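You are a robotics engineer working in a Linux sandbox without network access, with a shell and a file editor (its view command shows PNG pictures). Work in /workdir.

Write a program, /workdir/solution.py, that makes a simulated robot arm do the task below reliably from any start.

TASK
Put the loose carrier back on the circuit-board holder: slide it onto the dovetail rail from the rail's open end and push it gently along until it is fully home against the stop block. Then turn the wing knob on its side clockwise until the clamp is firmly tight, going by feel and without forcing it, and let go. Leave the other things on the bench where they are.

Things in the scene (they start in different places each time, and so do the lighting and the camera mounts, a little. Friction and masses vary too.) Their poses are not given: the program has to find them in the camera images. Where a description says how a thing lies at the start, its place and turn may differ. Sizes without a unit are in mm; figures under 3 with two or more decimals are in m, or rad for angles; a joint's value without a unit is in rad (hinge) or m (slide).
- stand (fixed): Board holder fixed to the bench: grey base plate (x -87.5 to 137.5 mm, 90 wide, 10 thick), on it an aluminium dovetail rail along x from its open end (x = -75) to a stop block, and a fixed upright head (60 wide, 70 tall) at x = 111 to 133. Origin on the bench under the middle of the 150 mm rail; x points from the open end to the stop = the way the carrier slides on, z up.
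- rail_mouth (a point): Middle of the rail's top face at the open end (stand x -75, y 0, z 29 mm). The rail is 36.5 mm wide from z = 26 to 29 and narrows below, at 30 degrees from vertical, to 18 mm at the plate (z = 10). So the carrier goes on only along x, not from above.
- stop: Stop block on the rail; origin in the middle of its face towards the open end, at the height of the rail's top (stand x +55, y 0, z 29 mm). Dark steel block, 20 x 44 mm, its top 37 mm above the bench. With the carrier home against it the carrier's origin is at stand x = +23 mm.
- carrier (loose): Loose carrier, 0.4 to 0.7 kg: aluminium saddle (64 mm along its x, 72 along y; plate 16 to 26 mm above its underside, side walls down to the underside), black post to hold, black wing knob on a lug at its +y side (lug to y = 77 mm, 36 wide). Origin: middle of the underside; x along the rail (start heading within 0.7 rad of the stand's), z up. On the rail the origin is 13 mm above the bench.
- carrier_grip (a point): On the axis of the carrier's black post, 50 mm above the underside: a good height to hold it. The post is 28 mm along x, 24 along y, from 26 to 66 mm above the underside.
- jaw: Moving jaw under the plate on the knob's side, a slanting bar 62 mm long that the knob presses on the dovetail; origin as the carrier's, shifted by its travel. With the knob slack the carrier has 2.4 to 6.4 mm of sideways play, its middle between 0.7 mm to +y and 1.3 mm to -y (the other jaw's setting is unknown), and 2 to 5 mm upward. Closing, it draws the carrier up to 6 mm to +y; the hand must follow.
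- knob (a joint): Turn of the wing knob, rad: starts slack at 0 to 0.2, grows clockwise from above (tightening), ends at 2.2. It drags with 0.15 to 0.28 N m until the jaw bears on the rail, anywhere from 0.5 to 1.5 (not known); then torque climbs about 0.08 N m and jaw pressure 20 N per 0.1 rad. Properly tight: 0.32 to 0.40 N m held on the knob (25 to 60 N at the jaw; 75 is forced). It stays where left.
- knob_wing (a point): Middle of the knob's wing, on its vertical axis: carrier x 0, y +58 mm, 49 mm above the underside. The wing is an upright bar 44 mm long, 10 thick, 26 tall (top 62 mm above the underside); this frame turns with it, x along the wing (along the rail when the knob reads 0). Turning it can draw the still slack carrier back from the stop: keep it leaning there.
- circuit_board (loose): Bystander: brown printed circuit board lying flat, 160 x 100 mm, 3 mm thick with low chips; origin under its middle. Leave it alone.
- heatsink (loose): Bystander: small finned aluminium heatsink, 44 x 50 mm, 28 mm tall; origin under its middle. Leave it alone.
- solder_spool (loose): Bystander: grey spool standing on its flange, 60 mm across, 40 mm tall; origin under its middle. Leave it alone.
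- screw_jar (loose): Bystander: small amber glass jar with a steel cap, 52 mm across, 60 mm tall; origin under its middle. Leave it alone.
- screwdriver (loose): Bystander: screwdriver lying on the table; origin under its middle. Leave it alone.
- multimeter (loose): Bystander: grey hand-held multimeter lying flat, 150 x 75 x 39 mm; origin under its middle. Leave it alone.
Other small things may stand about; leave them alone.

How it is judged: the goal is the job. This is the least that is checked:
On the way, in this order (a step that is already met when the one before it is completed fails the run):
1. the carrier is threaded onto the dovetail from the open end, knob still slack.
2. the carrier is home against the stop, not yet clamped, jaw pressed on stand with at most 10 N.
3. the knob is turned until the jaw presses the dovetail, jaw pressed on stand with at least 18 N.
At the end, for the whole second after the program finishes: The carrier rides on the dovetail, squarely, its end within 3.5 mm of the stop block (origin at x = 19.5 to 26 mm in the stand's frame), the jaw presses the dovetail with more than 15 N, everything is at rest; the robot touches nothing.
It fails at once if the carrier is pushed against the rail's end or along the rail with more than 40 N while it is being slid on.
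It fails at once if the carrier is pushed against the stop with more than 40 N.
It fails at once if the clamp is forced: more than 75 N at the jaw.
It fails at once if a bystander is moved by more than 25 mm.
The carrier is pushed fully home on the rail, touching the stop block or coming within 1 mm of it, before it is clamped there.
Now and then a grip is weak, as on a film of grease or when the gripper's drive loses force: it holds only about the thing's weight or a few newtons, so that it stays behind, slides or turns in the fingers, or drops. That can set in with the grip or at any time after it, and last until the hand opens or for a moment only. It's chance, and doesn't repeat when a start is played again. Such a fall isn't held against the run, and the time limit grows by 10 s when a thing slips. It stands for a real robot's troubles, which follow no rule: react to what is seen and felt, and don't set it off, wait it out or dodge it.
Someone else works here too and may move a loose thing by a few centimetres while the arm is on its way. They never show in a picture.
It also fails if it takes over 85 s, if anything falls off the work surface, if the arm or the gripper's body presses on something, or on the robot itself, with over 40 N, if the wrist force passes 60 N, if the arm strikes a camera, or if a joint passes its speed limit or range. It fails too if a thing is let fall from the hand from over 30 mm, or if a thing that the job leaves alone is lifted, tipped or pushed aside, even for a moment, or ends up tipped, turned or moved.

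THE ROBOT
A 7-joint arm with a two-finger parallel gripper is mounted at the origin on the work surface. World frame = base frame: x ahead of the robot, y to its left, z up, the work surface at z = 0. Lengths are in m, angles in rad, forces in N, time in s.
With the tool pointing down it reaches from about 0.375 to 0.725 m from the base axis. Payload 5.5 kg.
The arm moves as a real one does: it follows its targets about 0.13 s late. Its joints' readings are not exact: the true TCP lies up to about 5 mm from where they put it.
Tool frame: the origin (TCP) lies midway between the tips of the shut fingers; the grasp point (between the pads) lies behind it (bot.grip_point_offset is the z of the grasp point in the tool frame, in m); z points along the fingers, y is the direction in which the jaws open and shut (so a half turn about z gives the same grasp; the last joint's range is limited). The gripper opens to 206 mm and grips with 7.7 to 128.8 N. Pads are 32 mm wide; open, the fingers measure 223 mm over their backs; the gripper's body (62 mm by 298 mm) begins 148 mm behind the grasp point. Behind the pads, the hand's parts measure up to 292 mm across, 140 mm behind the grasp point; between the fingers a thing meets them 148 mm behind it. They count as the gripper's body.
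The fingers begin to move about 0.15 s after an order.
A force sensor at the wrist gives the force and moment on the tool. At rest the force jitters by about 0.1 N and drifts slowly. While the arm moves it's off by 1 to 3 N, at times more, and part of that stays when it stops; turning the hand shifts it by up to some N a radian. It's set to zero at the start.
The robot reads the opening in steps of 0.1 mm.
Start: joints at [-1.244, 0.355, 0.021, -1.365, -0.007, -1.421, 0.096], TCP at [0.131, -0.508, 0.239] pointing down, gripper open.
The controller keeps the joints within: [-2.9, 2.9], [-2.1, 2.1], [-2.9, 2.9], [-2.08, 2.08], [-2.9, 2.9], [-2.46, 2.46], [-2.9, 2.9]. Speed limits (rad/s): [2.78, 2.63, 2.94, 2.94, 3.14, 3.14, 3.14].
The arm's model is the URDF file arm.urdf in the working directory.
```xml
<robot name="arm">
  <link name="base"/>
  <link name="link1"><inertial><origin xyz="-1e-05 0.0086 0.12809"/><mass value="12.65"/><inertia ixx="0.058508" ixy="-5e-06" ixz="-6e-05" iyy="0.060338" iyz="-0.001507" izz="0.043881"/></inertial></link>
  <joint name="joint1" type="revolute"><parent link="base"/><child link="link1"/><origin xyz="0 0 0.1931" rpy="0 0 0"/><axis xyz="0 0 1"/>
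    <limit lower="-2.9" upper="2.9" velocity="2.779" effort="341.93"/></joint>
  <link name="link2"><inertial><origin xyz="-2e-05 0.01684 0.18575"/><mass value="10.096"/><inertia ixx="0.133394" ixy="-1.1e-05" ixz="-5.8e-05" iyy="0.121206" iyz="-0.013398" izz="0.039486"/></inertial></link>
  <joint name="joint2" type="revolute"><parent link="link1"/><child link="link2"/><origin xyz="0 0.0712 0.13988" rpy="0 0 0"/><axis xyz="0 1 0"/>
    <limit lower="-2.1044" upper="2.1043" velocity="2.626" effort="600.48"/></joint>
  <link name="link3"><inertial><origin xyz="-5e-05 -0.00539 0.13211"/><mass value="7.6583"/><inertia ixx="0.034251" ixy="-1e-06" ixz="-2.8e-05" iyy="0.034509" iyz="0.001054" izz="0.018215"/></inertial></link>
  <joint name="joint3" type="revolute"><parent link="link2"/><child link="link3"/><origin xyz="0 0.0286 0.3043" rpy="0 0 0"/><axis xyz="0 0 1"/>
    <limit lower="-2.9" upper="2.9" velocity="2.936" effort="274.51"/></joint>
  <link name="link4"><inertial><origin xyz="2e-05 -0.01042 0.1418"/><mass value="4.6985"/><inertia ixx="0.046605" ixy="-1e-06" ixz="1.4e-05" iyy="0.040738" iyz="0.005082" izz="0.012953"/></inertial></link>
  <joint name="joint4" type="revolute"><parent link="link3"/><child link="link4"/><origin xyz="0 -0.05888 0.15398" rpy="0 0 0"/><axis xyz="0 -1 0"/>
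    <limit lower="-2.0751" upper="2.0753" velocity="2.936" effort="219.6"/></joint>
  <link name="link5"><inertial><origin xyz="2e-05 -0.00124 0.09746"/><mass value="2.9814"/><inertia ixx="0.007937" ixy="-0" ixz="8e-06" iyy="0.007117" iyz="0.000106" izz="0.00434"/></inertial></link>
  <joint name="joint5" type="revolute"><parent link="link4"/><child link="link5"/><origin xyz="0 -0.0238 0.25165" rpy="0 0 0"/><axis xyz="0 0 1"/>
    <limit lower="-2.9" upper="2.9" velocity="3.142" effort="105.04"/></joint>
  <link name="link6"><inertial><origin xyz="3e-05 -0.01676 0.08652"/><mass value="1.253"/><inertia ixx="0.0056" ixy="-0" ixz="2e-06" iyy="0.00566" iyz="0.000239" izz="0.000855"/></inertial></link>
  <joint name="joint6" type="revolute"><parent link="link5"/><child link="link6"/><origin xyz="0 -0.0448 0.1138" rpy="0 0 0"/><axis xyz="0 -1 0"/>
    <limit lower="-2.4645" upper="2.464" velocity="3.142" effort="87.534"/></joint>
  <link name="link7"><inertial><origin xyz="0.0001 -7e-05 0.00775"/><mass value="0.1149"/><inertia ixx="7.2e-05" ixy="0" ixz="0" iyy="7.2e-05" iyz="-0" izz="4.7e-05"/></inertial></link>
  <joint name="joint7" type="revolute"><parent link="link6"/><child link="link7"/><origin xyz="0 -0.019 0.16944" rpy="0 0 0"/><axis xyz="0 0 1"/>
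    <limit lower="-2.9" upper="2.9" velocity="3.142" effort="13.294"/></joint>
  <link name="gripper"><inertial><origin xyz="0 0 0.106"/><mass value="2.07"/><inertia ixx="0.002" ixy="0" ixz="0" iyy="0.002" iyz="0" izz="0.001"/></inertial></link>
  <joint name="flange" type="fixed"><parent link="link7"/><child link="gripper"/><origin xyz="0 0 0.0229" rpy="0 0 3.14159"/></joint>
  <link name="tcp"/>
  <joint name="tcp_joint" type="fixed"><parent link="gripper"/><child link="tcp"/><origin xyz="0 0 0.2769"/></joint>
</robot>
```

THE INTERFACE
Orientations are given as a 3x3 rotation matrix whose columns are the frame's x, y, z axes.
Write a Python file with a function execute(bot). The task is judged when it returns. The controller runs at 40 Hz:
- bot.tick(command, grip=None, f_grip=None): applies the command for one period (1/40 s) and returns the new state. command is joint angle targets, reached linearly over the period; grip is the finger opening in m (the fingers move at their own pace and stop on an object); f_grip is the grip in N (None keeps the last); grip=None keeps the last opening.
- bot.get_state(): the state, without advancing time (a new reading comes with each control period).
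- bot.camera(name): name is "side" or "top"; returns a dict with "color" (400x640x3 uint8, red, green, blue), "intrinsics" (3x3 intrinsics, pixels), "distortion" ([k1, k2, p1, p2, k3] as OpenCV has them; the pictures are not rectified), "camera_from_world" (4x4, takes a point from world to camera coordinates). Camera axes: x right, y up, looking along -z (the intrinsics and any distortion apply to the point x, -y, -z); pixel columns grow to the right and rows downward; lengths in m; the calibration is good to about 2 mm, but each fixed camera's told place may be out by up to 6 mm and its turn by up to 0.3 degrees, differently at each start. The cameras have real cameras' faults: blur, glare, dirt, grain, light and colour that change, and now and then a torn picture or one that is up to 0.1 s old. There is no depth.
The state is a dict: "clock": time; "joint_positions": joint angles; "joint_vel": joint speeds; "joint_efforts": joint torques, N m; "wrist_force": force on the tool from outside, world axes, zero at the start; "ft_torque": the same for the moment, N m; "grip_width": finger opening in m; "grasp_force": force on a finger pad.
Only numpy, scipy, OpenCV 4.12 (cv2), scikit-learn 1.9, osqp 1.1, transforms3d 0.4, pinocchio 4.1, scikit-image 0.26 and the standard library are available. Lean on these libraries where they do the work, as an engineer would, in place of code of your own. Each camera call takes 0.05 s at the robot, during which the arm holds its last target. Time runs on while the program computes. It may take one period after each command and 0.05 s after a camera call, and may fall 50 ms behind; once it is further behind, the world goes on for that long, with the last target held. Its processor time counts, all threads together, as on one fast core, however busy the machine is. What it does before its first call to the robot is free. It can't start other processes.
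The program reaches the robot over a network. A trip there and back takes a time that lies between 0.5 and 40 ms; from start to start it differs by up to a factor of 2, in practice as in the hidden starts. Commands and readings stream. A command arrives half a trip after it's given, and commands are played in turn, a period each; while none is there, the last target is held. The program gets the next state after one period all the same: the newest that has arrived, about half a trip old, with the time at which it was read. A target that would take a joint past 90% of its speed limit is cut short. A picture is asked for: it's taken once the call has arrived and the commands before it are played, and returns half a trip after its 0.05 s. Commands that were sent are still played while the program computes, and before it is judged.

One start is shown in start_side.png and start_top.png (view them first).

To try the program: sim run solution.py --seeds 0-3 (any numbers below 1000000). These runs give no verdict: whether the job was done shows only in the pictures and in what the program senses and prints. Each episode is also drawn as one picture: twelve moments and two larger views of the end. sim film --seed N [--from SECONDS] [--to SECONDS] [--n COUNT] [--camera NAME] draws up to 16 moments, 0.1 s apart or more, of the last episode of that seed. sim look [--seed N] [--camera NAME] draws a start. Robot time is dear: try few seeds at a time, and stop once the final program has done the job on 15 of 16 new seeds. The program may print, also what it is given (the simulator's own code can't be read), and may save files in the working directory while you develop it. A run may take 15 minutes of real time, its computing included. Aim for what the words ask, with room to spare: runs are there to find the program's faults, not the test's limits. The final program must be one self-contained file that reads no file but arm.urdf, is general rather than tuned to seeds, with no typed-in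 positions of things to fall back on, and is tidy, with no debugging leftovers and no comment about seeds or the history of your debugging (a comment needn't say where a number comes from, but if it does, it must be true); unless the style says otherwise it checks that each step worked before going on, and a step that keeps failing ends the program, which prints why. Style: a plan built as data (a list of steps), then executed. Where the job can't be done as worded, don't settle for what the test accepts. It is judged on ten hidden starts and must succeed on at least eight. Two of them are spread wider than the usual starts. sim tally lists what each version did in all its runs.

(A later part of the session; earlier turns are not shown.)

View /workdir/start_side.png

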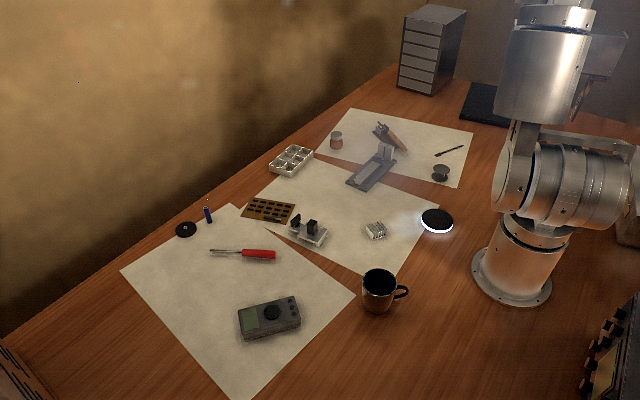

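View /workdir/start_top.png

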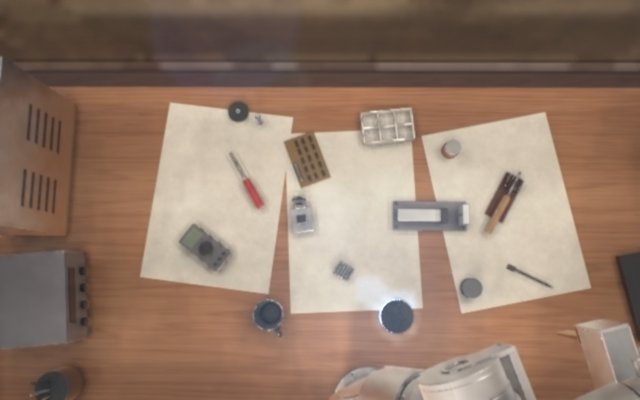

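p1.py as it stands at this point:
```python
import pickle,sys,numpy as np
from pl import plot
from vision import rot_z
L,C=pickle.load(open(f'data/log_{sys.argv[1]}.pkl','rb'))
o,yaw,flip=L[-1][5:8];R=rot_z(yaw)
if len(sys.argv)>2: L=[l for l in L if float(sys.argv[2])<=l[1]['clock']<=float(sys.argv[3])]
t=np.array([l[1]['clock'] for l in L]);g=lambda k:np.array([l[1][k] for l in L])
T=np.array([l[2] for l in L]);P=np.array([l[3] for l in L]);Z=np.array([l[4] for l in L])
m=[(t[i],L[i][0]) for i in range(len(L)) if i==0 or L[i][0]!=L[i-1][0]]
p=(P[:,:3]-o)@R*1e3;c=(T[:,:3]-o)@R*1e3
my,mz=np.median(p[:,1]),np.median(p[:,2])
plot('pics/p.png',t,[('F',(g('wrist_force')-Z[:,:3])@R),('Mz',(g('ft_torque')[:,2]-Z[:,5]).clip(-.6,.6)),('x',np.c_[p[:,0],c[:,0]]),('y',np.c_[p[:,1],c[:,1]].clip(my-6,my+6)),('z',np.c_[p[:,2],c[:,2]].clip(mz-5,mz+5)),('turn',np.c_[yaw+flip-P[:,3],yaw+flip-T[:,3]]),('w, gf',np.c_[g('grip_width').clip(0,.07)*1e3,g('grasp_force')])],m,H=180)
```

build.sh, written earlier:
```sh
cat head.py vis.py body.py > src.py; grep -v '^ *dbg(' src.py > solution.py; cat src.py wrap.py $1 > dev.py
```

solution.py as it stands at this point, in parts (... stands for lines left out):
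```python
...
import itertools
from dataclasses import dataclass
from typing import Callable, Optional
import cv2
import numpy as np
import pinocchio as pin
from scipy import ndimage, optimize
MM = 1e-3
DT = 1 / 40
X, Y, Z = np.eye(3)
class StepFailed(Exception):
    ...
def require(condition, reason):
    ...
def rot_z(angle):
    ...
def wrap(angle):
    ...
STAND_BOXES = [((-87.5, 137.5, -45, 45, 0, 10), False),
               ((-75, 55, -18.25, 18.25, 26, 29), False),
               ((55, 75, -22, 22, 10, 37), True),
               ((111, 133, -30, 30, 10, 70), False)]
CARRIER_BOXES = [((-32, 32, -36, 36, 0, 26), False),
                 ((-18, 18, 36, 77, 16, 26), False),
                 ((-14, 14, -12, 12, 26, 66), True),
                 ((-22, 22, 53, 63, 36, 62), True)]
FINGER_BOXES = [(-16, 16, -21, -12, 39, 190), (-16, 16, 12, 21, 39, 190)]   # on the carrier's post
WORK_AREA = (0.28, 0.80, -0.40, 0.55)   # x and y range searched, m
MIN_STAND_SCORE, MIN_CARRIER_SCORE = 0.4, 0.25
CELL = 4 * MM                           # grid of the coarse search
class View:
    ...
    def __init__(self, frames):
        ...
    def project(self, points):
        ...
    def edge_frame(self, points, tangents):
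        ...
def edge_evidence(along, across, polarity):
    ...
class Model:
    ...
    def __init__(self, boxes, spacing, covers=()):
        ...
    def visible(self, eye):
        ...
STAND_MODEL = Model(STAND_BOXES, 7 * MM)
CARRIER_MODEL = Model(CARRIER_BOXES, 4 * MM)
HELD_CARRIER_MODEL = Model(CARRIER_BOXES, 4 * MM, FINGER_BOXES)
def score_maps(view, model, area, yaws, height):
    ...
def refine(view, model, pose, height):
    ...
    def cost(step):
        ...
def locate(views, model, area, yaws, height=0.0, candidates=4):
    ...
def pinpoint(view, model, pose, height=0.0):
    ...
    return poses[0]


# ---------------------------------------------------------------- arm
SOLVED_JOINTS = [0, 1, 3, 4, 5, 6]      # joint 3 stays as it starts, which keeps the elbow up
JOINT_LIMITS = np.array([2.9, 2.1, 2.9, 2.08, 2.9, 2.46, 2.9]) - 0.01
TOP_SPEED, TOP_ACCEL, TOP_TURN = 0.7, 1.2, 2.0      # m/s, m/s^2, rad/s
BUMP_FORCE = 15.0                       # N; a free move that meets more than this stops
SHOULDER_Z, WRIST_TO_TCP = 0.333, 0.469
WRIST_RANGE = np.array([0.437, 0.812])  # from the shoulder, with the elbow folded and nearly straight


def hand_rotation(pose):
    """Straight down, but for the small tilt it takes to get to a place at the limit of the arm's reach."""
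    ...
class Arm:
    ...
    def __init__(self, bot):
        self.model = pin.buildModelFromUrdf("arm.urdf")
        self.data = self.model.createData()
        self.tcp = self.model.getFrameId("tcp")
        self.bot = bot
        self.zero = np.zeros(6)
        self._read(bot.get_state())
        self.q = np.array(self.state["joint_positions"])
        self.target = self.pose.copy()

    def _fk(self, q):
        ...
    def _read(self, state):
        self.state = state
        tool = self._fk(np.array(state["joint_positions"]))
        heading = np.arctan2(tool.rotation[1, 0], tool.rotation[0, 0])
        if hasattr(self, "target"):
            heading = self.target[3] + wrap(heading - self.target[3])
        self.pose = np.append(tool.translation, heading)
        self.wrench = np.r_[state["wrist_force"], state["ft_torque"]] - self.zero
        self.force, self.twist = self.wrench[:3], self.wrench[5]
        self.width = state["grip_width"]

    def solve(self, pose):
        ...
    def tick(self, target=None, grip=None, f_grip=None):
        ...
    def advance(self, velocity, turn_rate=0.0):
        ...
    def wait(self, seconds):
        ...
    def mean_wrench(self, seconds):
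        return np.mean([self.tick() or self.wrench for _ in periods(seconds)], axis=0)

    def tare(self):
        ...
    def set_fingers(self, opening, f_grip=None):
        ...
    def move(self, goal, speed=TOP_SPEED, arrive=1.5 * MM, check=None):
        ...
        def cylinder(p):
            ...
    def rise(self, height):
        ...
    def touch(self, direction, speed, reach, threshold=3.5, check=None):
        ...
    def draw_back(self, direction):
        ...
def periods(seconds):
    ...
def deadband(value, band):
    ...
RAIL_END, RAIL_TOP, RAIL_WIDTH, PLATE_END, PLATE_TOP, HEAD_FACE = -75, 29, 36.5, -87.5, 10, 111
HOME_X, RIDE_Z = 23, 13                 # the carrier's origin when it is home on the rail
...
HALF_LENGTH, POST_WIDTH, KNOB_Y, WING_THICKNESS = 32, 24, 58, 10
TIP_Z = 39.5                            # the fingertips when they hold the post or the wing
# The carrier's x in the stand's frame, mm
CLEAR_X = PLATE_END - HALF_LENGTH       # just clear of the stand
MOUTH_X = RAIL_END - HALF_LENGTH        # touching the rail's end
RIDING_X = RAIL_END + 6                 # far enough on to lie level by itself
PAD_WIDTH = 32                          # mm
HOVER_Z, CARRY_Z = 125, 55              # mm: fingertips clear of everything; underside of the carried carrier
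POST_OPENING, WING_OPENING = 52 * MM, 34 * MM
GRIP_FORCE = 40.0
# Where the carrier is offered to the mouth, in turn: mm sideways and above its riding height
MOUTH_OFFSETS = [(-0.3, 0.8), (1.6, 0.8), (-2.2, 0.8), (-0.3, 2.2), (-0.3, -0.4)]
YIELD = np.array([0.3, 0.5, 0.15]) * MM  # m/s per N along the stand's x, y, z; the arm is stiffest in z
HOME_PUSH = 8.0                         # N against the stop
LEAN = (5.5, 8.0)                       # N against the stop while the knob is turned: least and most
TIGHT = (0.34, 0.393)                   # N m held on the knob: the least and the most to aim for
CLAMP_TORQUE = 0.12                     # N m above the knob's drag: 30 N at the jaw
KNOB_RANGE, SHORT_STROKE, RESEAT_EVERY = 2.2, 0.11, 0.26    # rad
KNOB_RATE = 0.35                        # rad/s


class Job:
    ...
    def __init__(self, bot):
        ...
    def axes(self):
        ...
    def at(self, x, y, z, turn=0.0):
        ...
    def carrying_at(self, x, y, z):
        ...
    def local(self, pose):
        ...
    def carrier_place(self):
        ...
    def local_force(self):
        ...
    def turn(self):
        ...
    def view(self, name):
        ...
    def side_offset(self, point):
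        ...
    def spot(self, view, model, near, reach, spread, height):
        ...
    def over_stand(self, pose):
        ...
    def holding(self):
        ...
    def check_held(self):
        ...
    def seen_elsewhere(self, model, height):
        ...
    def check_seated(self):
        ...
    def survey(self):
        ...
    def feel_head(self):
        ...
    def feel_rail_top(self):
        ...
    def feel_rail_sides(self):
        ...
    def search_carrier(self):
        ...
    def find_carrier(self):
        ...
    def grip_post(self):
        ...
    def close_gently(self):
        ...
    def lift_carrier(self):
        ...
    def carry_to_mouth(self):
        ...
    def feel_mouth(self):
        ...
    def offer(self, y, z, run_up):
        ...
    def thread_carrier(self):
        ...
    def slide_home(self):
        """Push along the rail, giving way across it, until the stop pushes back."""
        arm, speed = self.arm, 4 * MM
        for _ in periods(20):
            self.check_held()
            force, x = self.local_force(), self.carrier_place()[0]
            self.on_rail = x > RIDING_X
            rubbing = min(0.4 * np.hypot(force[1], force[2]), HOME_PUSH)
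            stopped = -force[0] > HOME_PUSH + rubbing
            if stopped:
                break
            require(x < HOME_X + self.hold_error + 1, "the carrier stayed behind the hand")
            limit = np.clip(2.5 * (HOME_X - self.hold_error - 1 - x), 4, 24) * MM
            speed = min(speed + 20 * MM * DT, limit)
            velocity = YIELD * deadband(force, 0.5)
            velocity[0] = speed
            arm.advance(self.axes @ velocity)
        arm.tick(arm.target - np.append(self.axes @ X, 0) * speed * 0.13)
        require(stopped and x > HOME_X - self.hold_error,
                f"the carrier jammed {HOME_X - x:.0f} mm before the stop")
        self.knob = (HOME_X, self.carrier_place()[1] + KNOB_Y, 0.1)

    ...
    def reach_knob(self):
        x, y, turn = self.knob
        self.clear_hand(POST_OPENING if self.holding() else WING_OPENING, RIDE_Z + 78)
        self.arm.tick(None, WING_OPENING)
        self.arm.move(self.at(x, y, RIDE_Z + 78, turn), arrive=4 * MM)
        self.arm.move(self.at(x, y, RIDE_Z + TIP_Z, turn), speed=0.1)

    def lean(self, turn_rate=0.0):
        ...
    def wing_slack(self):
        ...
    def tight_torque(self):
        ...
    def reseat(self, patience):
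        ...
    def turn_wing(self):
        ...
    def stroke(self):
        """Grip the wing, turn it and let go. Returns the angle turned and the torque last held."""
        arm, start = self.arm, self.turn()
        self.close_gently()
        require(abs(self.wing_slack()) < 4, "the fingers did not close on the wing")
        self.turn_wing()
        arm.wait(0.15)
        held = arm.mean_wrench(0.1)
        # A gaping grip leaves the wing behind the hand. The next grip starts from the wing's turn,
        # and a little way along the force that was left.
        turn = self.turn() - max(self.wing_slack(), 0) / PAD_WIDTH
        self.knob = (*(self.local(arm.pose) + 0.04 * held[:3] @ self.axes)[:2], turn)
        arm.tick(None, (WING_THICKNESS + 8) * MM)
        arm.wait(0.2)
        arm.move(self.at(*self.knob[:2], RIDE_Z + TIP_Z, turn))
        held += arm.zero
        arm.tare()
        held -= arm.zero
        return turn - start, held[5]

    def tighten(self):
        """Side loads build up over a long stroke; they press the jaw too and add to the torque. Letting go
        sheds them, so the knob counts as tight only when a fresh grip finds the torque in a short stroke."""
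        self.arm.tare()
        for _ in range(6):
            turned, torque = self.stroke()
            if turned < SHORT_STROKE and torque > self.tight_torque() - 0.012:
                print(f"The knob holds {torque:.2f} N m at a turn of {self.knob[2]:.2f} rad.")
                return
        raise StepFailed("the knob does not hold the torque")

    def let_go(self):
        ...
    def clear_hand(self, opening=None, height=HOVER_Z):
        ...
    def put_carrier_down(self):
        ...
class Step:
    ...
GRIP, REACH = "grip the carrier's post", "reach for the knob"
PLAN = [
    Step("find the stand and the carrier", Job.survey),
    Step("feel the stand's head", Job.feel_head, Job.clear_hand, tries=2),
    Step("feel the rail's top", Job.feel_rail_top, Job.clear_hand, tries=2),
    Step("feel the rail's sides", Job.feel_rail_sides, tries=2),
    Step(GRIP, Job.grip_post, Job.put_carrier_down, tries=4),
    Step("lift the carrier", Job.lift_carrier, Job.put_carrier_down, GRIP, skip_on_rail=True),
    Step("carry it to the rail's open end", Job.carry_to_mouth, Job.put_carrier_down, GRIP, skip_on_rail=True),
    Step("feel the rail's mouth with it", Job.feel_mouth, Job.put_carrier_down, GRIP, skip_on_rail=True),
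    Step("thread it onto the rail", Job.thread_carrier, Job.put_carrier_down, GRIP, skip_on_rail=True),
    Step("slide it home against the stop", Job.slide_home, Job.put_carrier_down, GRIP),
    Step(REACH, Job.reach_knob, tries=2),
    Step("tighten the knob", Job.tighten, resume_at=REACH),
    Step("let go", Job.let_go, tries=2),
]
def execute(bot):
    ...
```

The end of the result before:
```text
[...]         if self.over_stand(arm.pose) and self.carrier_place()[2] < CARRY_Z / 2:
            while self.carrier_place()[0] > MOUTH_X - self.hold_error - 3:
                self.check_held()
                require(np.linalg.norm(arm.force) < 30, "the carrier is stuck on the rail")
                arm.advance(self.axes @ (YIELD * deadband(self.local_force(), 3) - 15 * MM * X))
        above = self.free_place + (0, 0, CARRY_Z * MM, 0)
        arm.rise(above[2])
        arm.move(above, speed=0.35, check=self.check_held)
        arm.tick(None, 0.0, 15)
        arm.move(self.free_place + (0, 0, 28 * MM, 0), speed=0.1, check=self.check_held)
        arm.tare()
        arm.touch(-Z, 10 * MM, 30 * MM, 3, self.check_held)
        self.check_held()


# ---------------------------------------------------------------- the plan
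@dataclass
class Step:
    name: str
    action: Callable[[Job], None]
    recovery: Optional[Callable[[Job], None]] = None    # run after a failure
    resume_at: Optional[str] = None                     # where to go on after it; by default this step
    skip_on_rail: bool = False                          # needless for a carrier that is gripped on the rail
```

```bash
cd /workdir; python3 - <<'E'
s=open('body.py').read()
def rep(a,b,n=1):
    global s
    assert s.count(a)==n,a
    s=s.replace(a,b)
rep('''        self._read(bot.get_state())
        self.q = np.array(self.state["joint_positions"])
        self.target = self.pose.copy()
''','''        self.target = np.zeros(4)
        state = bot.get_state()
        self._read(state)
        self.q, self.target = np.array(state["joint_positions"]), self.pose.copy()
''')
rep('''        self.state = state
''','')
rep('''        if hasattr(self, "target"):
            heading = self.target[3] + wrap(heading - self.target[3])
        self.pose = np.append(tool.translation, heading)
''','''        self.pose = np.append(tool.translation, self.target[3] + wrap(heading - self.target[3]))
''')
rep('''        return np.mean([self.tick() or self.wrench for _ in periods(seconds)], axis=0)
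''','''        readings = []
        for _ in periods(seconds):
            self.tick()
            readings.append(self.wrench)
        return np.mean(readings, axis=0)
''')
rep('''BUMP_FORCE = 15.0 ''','''ARM_LAG = 0.13                          # s
BUMP_FORCE = 15.0 ''')
rep("speed * 0.13)","speed * ARM_LAG)")
rep('''HOVER_Z, CARRY_Z = 125, 55              # mm: fingertips clear of everything; underside of the carried carrier
''','''# Heights above the bench, mm
HOVER_Z = 125                           # fingertips clear of everything
OVER_STOP_Z = 52                        # fingertips above the stop block and below the head's top
OVER_POST_Z = RIDE_Z + 78               # fingertips above the post of the carrier on the rail
CARRY_Z = 55                            # underside of the carried carrier
''')
rep(", 0, 52)",", 0, OVER_STOP_Z)",2)
rep("WING_OPENING, RIDE_Z + 78)","WING_OPENING, OVER_POST_Z)")
rep("y, RIDE_Z + 78, turn","y, OVER_POST_Z, turn")
rep("the angle turned and the torque last held","the angle turned and the wrench last held")
rep('''        held += arm.zero
        arm.tare()
        held -= arm.zero
''','''        held += arm.zero
        arm.tare()
        held -= arm.zero            # measured against the reading with the fingers open
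''')
rep("return turn - start, held[5]","return turn - start, held")
rep('''            turned, torque = self.stroke()
            if turned < SHORT_STROKE and torque > self.tight_torque() - 0.012:''','''            turned, held = self.stroke()
            torque, side_load = held[5], np.linalg.norm(held[:2])
            if turned < SHORT_STROKE and side_load < 15 and torque > self.tight_torque() - 0.012:''')
open('body.py','w').write(s)
E
sh build.sh x2.py; grep -c dbg solution.py; sim run solution.py --seeds 200-207
```

```text
0
seed 200: ran (55.83 s, 1.62 s of it while the program computed)
  peaks (forces smoothed over 0.04 s; joint_speed as a share of its limit): {'wrist_N': 22.83, 'joint_speed': 0.36}
  printed:
    The knob holds 0.41 N m at a turn of 1.26 rad.
    The carrier is home and clamped.
seed 201: ran (53.16 s, 1.74 s of it while the program computed)
  peaks (forces smoothed over 0.04 s; joint_speed as a share of its limit): {'wrist_N': 22.44, 'joint_speed': 0.38}
  printed:
    The knob holds 0.40 N m at a turn of 0.75 rad.
    The carrier is home and clamped.
seed 202: ran (56.86 s, 2.38 s of it while the program computed)
  peaks (forces smoothed over 0.04 s; joint_speed as a share of its limit): {'wrist_N': 19.8, 'joint_speed': 0.45}
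  printed:
    The knob holds 0.41 N m at a turn of 0.76 rad.
    The carrier is home and clamped.
seed 203: ran (56.57 s, 2.95 s of it while the program computed)
  peaks (forces smoothed over 0.04 s; joint_speed as a share of its limit): {'wrist_N': 19.03, 'joint_speed': 0.35}; upsets: ['carrier was moved 23 mm at 19.5 s']
  printed:
    The knob holds 0.40 N m at a turn of 0.79 rad.
    The carrier is home and clamped.
seed 204: ran (74.18 s, 2.17 s of it while the program computed)
  peaks (forces smoothed over 0.04 s; joint_speed as a share of its limit): {'wrist_N': 21.95, 'joint_speed': 0.36}
  printed:
    Could not feel the rail's mouth with it: the carrier did not meet the rail's end. Trying again.
    The knob holds 0.41 N m at a turn of 0.89 rad.
    The carrier is home and clamped.
seed 205: ran (55.24 s, 2.73 s of it while the program computed)
  peaks (forces smoothed over 0.04 s; joint_speed as a share of its limit): {'wrist_N': 20.71, 'joint_speed': 0.4}; upsets: ['carrier was moved 21 mm at 19.8 s']
  printed:
    The knob holds 0.41 N m at a turn of 0.72 rad.
    The carrier is home and clamped.
seed 206: ran (57.43 s, 2.48 s of it while the program computed)
  peaks (forces smoothed over 0.04 s; joint_speed as a share of its limit): {'wrist_N': 21.28, 'joint_speed': 0.43}; upsets: ['carrier was moved 22 mm at 19.0 s']
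  printed:
    The knob holds 0.41 N m at a turn of 0.80 rad.
    The carrier is home and clamped.
seed 207: ran (58.81 s, 2.98 s of it while the program computed)
  peaks (forces smoothed over 0.04 s; joint_speed as a share of its limit): {'wrist_N': 23.54, 'joint_speed': 0.44}; upsets: ['carrier was moved 16 mm at 19.9 s']
  printed:
    Could not lift the carrier: the carrier slipped out of the fingers. Trying again.
    The knob holds 0.39 N m at a turn of 0.68 rad.
    The carrier is home and clamped.
seed 200 drawn, picture: /workdir/pics/film_83_200.png
seed 201 drawn, picture: /workdir/pics/film_83_201.png
seed 202 drawn, picture: /workdir/pics/film_83_202.png
seed 203 drawn, picture: /workdir/pics/film_83_203.png
seed 204 drawn, picture: /workdir/pics/film_83_204.png
seed 205 drawn, picture: /workdir/pics/film_83_205.png
seed 206 drawn, picture: /workdir/pics/film_83_206.png
seed 207 drawn, picture: /workdir/pics/film_83_207.png
8 run
```

```bash
cd /workdir; sed -i 's/TIGHT = (0.34, 0.393)/TIGHT = (0.34, 0.385)/; s/self.tight_torque() - 0.012/self.tight_torque() - 0.005/; s/{torque:.2f} N m/{torque:.3f} N m/' body.py; sh build.sh x2.py; sim run dev.py --seeds 208-210 | grep -e seed -e AUDIT -e stroke -e Could -e peaks -e offer -e 'grip_post' -e lift
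```

View /workdir/pics/film_83_204.png

```text
seed 208: ran (66.89 s, 3.2 s of it while the program computed)
  peaks (forces smoothed over 0.04 s; joint_speed as a share of its limit): {'wrist_N': 20.43, 'joint_speed': 0.58}
    [17.7] grip_post
    [21.4] lift_carrier
        offer -0.3 13.8 [-103.9591   -0.206    13.8782] None [-0.1113 -0.2394 -0.0682]
        stroke [23.6822 60.8491  1.3487] [-13.9596  -0.1933   1.4775] 0.372 0.385 0.331
        stroke [23.3277 61.4016  1.4442] [-8.4418  1.7044  7.8888] 0.388 0.385 0.331
       AUDIT carrier x 22.31
       AUDIT fwd 0.414 back -0.184 friction 0.289 jaw as left 28.5 N
seed 209: ran (70.98 s, 2.38 s of it while the program computed)
  peaks (forces smoothed over 0.04 s; joint_speed as a share of its limit): {'wrist_N': 21.22, 'joint_speed': 0.56}
    [16.3] grip_post
    [20.6] lift_carrier
        offer -0.3 13.8 [-103.9517   -0.1091   13.8745] None [ 0.061  -0.1751 -0.0984]
        stroke [24.3412 59.534   0.8256] [-13.402   -1.6831  15.9635] 0.374 0.385 0.324
        stroke [23.7585 59.8727  1.0318] [-8.2794  2.1009 11.4453] 0.377 0.385 0.324
        stroke [23.4709 58.8724  1.1968] [-6.1689 -0.213  13.0089] 0.377 0.385 0.321
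        stroke [23.4435 58.2977  1.2416] [-4.9174  1.8436  1.0242] 0.394 0.385 0.323
       AUDIT carrier x 22.33
       AUDIT fwd 0.421 back -0.176 friction 0.289 jaw as left 30.4 N
seed 210: ran (71.35 s, 3.12 s of it while the program computed)
  peaks (forces smoothed over 0.04 s; joint_speed as a share of its limit): {'wrist_N': 23.39, 'joint_speed': 0.57}; upsets: ['carrier was moved 23 mm at 19.2 s']
    [18.1] grip_post
    [22.8] lift_carrier
        offer -0.3 13.8 [-103.888     0.3812   14.5612] None [-0.3711 -0.343  -0.2595]
        stroke [25.1326 56.9444  0.5813] [-11.2561   4.7783  -3.7101] 0.356 0.385 0.308
        stroke [25.3985 56.44    0.8115] [-13.5436  -3.7364   8.9876] 0.379 0.385 0.318
        stroke [25.7245 55.2868  0.9143] [-16.1358   0.2615   1.7017] 0.381 0.385 0.323
        stroke [25.7299 54.6854  0.9842] [-9.7745 -1.6561  1.9213] 0.386 0.385 0.326
       AUDIT carrier x 22.27
       AUDIT fwd 0.390 back -0.193 friction 0.282 jaw as left 24.3 N
seed 208 drawn, picture: /workdir/pics/film_86_208.png
seed 209 drawn, picture: /workdir/pics/film_86_209.png
seed 210 drawn, picture: /workdir/pics/film_86_210.png
```

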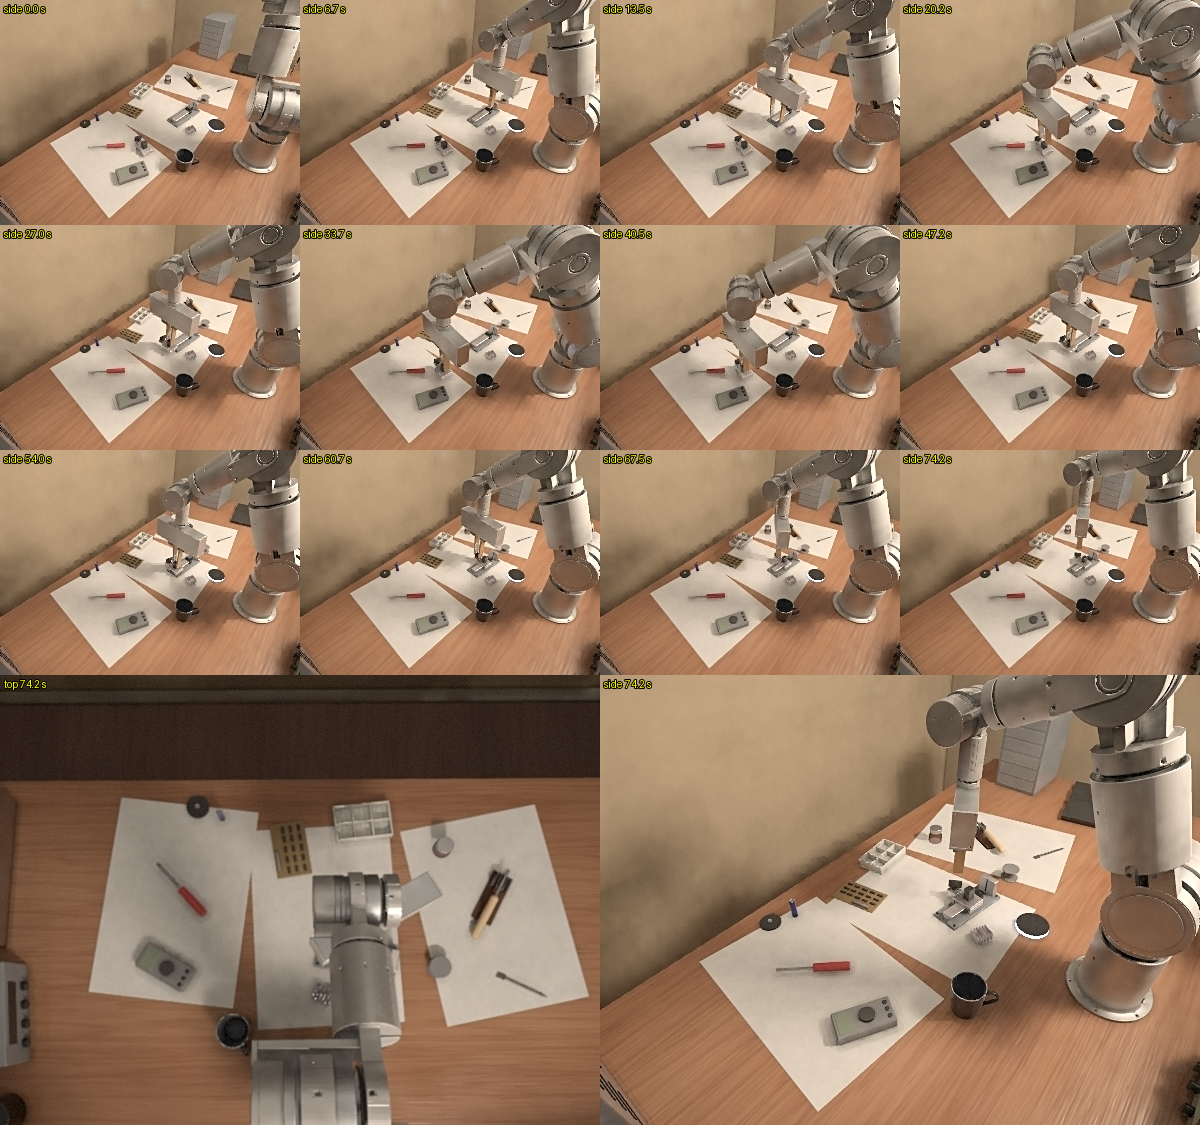

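```bash
cd /workdir; sed -i 's/TIGHT = (0.34, 0.385)/TIGHT = (0.34, 0.389)/' body.py; sh build.sh x2.py; md5sum solution.py; sim run solution.py --seeds 300-315 | grep -v drawn
```

```text
12ff9a0ba26c1d4baa65285bcb88f892  solution.py
seed 300: ran (59.4 s, 3.66 s of it while the program computed)
  peaks (forces smoothed over 0.04 s; joint_speed as a share of its limit): {'wrist_N': 21.09, 'joint_speed': 0.44}; upsets: ['carrier was moved 15 mm at 19.9 s']
  printed:
    The knob holds 0.389 N m at a turn of 1.09 rad.
    The carrier is home and clamped.
seed 301: ran (61.55 s, 3.4 s of it while the program computed)
  peaks (forces smoothed over 0.04 s; joint_speed as a share of its limit): {'wrist_N': 21.07, 'joint_speed': 0.49}; upsets: ['carrier was moved 23 mm at 10.7 s']
  printed:
    The knob holds 0.402 N m at a turn of 1.07 rad.
    The carrier is home and clamped.
seed 302: ran (69.67 s, 3.13 s of it while the program computed)
  peaks (forces smoothed over 0.04 s; joint_speed as a share of its limit): {'wrist_N': 23.3, 'joint_speed': 0.36}; upsets: ['carrier was moved 35 mm at 10.4 s']
  printed:
    Could not feel the rail's mouth with it: the carrier has shifted in the fingers. Trying again.
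    The knob holds 0.399 N m at a turn of 0.63 rad.
    The carrier is home and clamped.
seed 303: ran (57.93 s, 3.73 s of it while the program computed)
  peaks (forces smoothed over 0.04 s; joint_speed as a share of its limit): {'wrist_N': 22.08, 'joint_speed': 0.4}
  printed:
    The knob holds 0.397 N m at a turn of 1.30 rad.
    The carrier is home and clamped.
seed 304: ran (62.3 s, 1.89 s of it while the program computed)
  peaks (forces smoothed over 0.04 s; joint_speed as a share of its limit): {'wrist_N': 24.08, 'joint_speed': 0.49}
  printed:
    The knob holds 0.395 N m at a turn of 1.54 rad.
    The carrier is home and clamped.
seed 305: ran (53.82 s, 2.08 s of it while the program computed)
  peaks (forces smoothed over 0.04 s; joint_speed as a share of its limit): {'wrist_N': 22.91, 'joint_speed': 0.37}; upsets: ['carrier was moved 32 mm at 9.3 s']
  printed:
    The knob holds 0.399 N m at a turn of 0.88 rad.
    The carrier is home and clamped.
seed 306: ran (60.66 s, 1.76 s of it while the program computed)
  peaks (forces smoothed over 0.04 s; joint_speed as a share of its limit): {'wrist_N': 36.66, 'joint_speed': 0.6}; upsets: ['carrier was moved 31 mm at 9.6 s']
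  printed:
    Could not carry it to the rail's open end: the hand bumped into something. Trying again.
    Could not carry it to the rail's open end: the hand bumped into something. Trying again.
    Could not lift the carrier: the carrier slipped out of the fingers. Trying again.
    Giving up: could not carry it to the rail's open end: the hand bumped into something.
seed 307: ran (77.55 s, 1.23 s of it while the program computed)
  peaks (forces smoothed over 0.04 s; joint_speed as a share of its limit): {'wrist_N': 19.2, 'joint_speed': 0.39}
  printed:
    Could not feel the rail's mouth with it: the carrier did not meet the rail's end. Trying again.
    The knob holds 0.409 N m at a turn of 1.55 rad.
    The carrier is home and clamped.
seed 308: ran (56.98 s, 1.59 s of it while the program computed)
  peaks (forces smoothed over 0.04 s; joint_speed as a share of its limit): {'wrist_N': 22.64, 'joint_speed': 0.39}; upsets: ['carrier was moved 21 mm at 5.0 s']
  printed:
    The knob holds 0.404 N m at a turn of 1.19 rad.
    The carrier is home and clamped.
seed 309: ran (67.74 s, 1.7 s of it while the program computed)
  peaks (forces smoothed over 0.04 s; joint_speed as a share of its limit): {'wrist_N': 21.16, 'joint_speed': 0.46}
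  printed:
    Could not lift the carrier: the carrier slipped out of the fingers. Trying again.
    The knob holds 0.394 N m at a turn of 1.37 rad.
    The carrier is home and clamped.
seed 310: ran (64.4 s, 3.2 s of it while the program computed)
  peaks (forces smoothed over 0.04 s; joint_speed as a share of its limit): {'wrist_N': 22.67, 'joint_speed': 0.35}
  printed:
    Could not lift the carrier: the carrier slipped out of the fingers. Trying again.
    The knob holds 0.405 N m at a turn of 1.58 rad.
    The carrier is home and clamped.
seed 311: ran (59.49 s, 2.83 s of it while the program computed)
  peaks (forces smoothed over 0.04 s; joint_speed as a share of its limit): {'wrist_N': 21.12, 'joint_speed': 0.38}
  printed:
    The knob holds 0.398 N m at a turn of 1.48 rad.
    The carrier is home and clamped.
seed 312: ran (55.62 s, 3.55 s of it while the program computed)
  peaks (forces smoothed over 0.04 s; joint_speed as a share of its limit): {'wrist_N': 21.11, 'joint_speed': 0.41}; upsets: ['carrier was moved 31 mm at 19.2 s']
  printed:
    The knob holds 0.405 N m at a turn of 0.70 rad.
    The carrier is home and clamped.
seed 313: ran (57.73 s, 1.6 s of it while the program computed)
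  peaks (forces smoothed over 0.04 s; joint_speed as a share of its limit): {'wrist_N': 21.12, 'joint_speed': 0.4}; upsets: ['carrier was moved 16 mm at 9.7 s']
  printed:
    The knob holds 0.401 N m at a turn of 1.05 rad.
    The carrier is home and clamped.
seed 314: ran (58.21 s, 2.04 s of it while the program computed)
  peaks (forces smoothed over 0.04 s; joint_speed as a share of its limit): {'wrist_N': 21.55, 'joint_speed': 0.4}; upsets: ['carrier was moved 18 mm at 18.3 s']
  printed:
    The knob holds 0.390 N m at a turn of 1.09 rad.
    The carrier is home and clamped.
seed 315: ran (58.44 s, 2.17 s of it while the program computed)
  peaks (forces smoothed over 0.04 s; joint_speed as a share of its limit): {'wrist_N': 23.49, 'joint_speed': 0.42}
  printed:
    The knob holds 0.393 N m at a turn of 1.36 rad.
    The carrier is home and clamped.
16 run
```

```bash
cd /workdir; ls pics | grep 306; sim film --seed 306 --from 22 --to 28 --n 6; sim look --seed 306 --camera top; sim run dev.py --seeds 306
```

```text
film_102_306.png
picture: /workdir/pics/part_1_306.png
picture: /workdir/pics/look_5.png
seed 306: ran (52.65 s, 2.27 s of it while the program computed)
  peaks (forces smoothed over 0.04 s; joint_speed as a share of its limit): {'wrist_N': 34.68, 'joint_speed': 0.61}; upsets: ['carrier was moved 31 mm at 10.1 s']
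  printed:
    [0.0] survey
        survey [ 0.4609 -0.0473 -1.3534  0.4566 -0.0542 -1.3441] [0.673  0.5233]
        survey [ 0.487   0.2674 -2.1191  0.4823  0.2628 -2.1478] [0.3529 0.4237]
    [2.6] feel_head
        head 3.902290920214597
    [9.4] feel_rail_top
        top 1.2350684459626855
    [13.2] feel_rail_sides
        sides 3.725607585037517 1.615000000000002 [ 13.4395  10.9603 -12.7867   3.2384  -3.7998   0.1124]
        sides 3.8259981985966314 -0.07900000000000063 [-1.2596  0.6092 16.1078  0.1787  0.4895 -0.0435]
    [18.2] grip_post
        spot [[ 0.4539  0.2521 -2.1495]] [0.3536]
        spot [[ 0.4547  0.2518 -2.147 ]] [0.3938]
        spot [[ 0.4546  0.251  -2.16  ]] [0.222]
        in hand [  0.6955  -0.3173 -12.9469] 0.22196448773431218
        grip 0.023837 [ 0.1727 -0.0141 -1.2899 -0.0209 -0.1172  0.0058] [-297.7654   64.3437   38.5642]
    [22.9] lift_carrier
        spot [[ 0.46    0.2552 -2.2621]] [0.2183]
        in hand [  -1.6291    4.753  -115.6519] 0.2182636498556717
    [24.6] carry_to_mouth
        spot [[ 0.4294  0.0613 -1.3522]] [0.4108]
        in hand [ 0.3276 -0.2646  0.6559] 0.41084669075502905
    Could not carry it to the rail's open end: the hand bumped into something. Trying again.
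    While recovering: the carrier slipped out of the fingers.
    [29.0] grip_post
        spot [[ 0.4461  0.2491 -2.3135]] [0.3063]
        spot [[ 0.4465  0.2485 -2.3101]] [0.1937]
        in hand [0.6724 0.287  3.4797] 0.19373551319450455
        grip 0.023837 [-0.8059  0.5755 -0.7089  0.1027  0.2168 -0.0124] [-297.3356   55.1265   38.5183]
    [33.0] lift_carrier
        spot [[ 0.4513  0.2477 -2.3431]] [0.2934]
        in hand [  2.4397   3.4534 -30.7326] 0.29337238446679903
    [34.7] carry_to_mouth
        spot [[ 0.4289  0.0656 -1.3398]] [0.4315]
        in hand [-1.9659 -0.0457  8.3674] 0.4315408977365352
    Could not carry it to the rail's open end: the hand bumped into something. Trying again.
    [43.3] grip_post
        spot [[ 0.4544  0.2518 -2.1676]] [0.3664]
        spot [[ 0.4552  0.2524 -2.1587]] [0.2241]
        in hand [-0.406   0.9234  8.8444] 0.2241134701382538
        grip 0.023837 [ 0.1782 -0.1153 -1.1419 -0.0085 -0.1067 -0.0039] [-297.6672   64.1281   38.5741]
    [47.2] lift_carrier
        spot [[ 0.4578  0.2515 -2.1909]] [0.2898]
        in hand [  1.2806   2.0064 -23.569 ] 0.28983084571861284
    [48.9] carry_to_mouth
        spot [[ 0.4296  0.0637 -1.3439]] [0.4236]
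        in hand [0.0473 0.2773 4.263 ] 0.4236462899109269
    Giving up: could not carry it to the rail's open end: the hand bumped into something.
    log 157465
seed 306 drawn, picture: /workdir/pics/film_103_306.png
1 run
```

```bash
cd /workdir; python3 p1.py 157465 24 30; python3 - <<'E'
import pickle,cv2,numpy as np
L,C=pickle.load(open('data/log_157465.pkl','rb'))
z=lambda c,b:cv2.resize(c['color'][b[1]:b[3],b[0]:b[2],::-1],(750,600),interpolation=cv2.INTER_CUBIC)
cs=[c for c in C if c[0]=='carry_to_mouth']
cv2.imwrite('pics/pa.png',np.vstack([np.hstack([z(C[0][3],(280,170,480,330)),z(C[3][3],(280,140,460,284))]),np.hstack([z(cs[0][3],(280,140,460,284)),z(cs[-1][3],(280,140,460,284))])]))
E
```

View /workdir/pics/pa.png

View /workdir/pics/p.png

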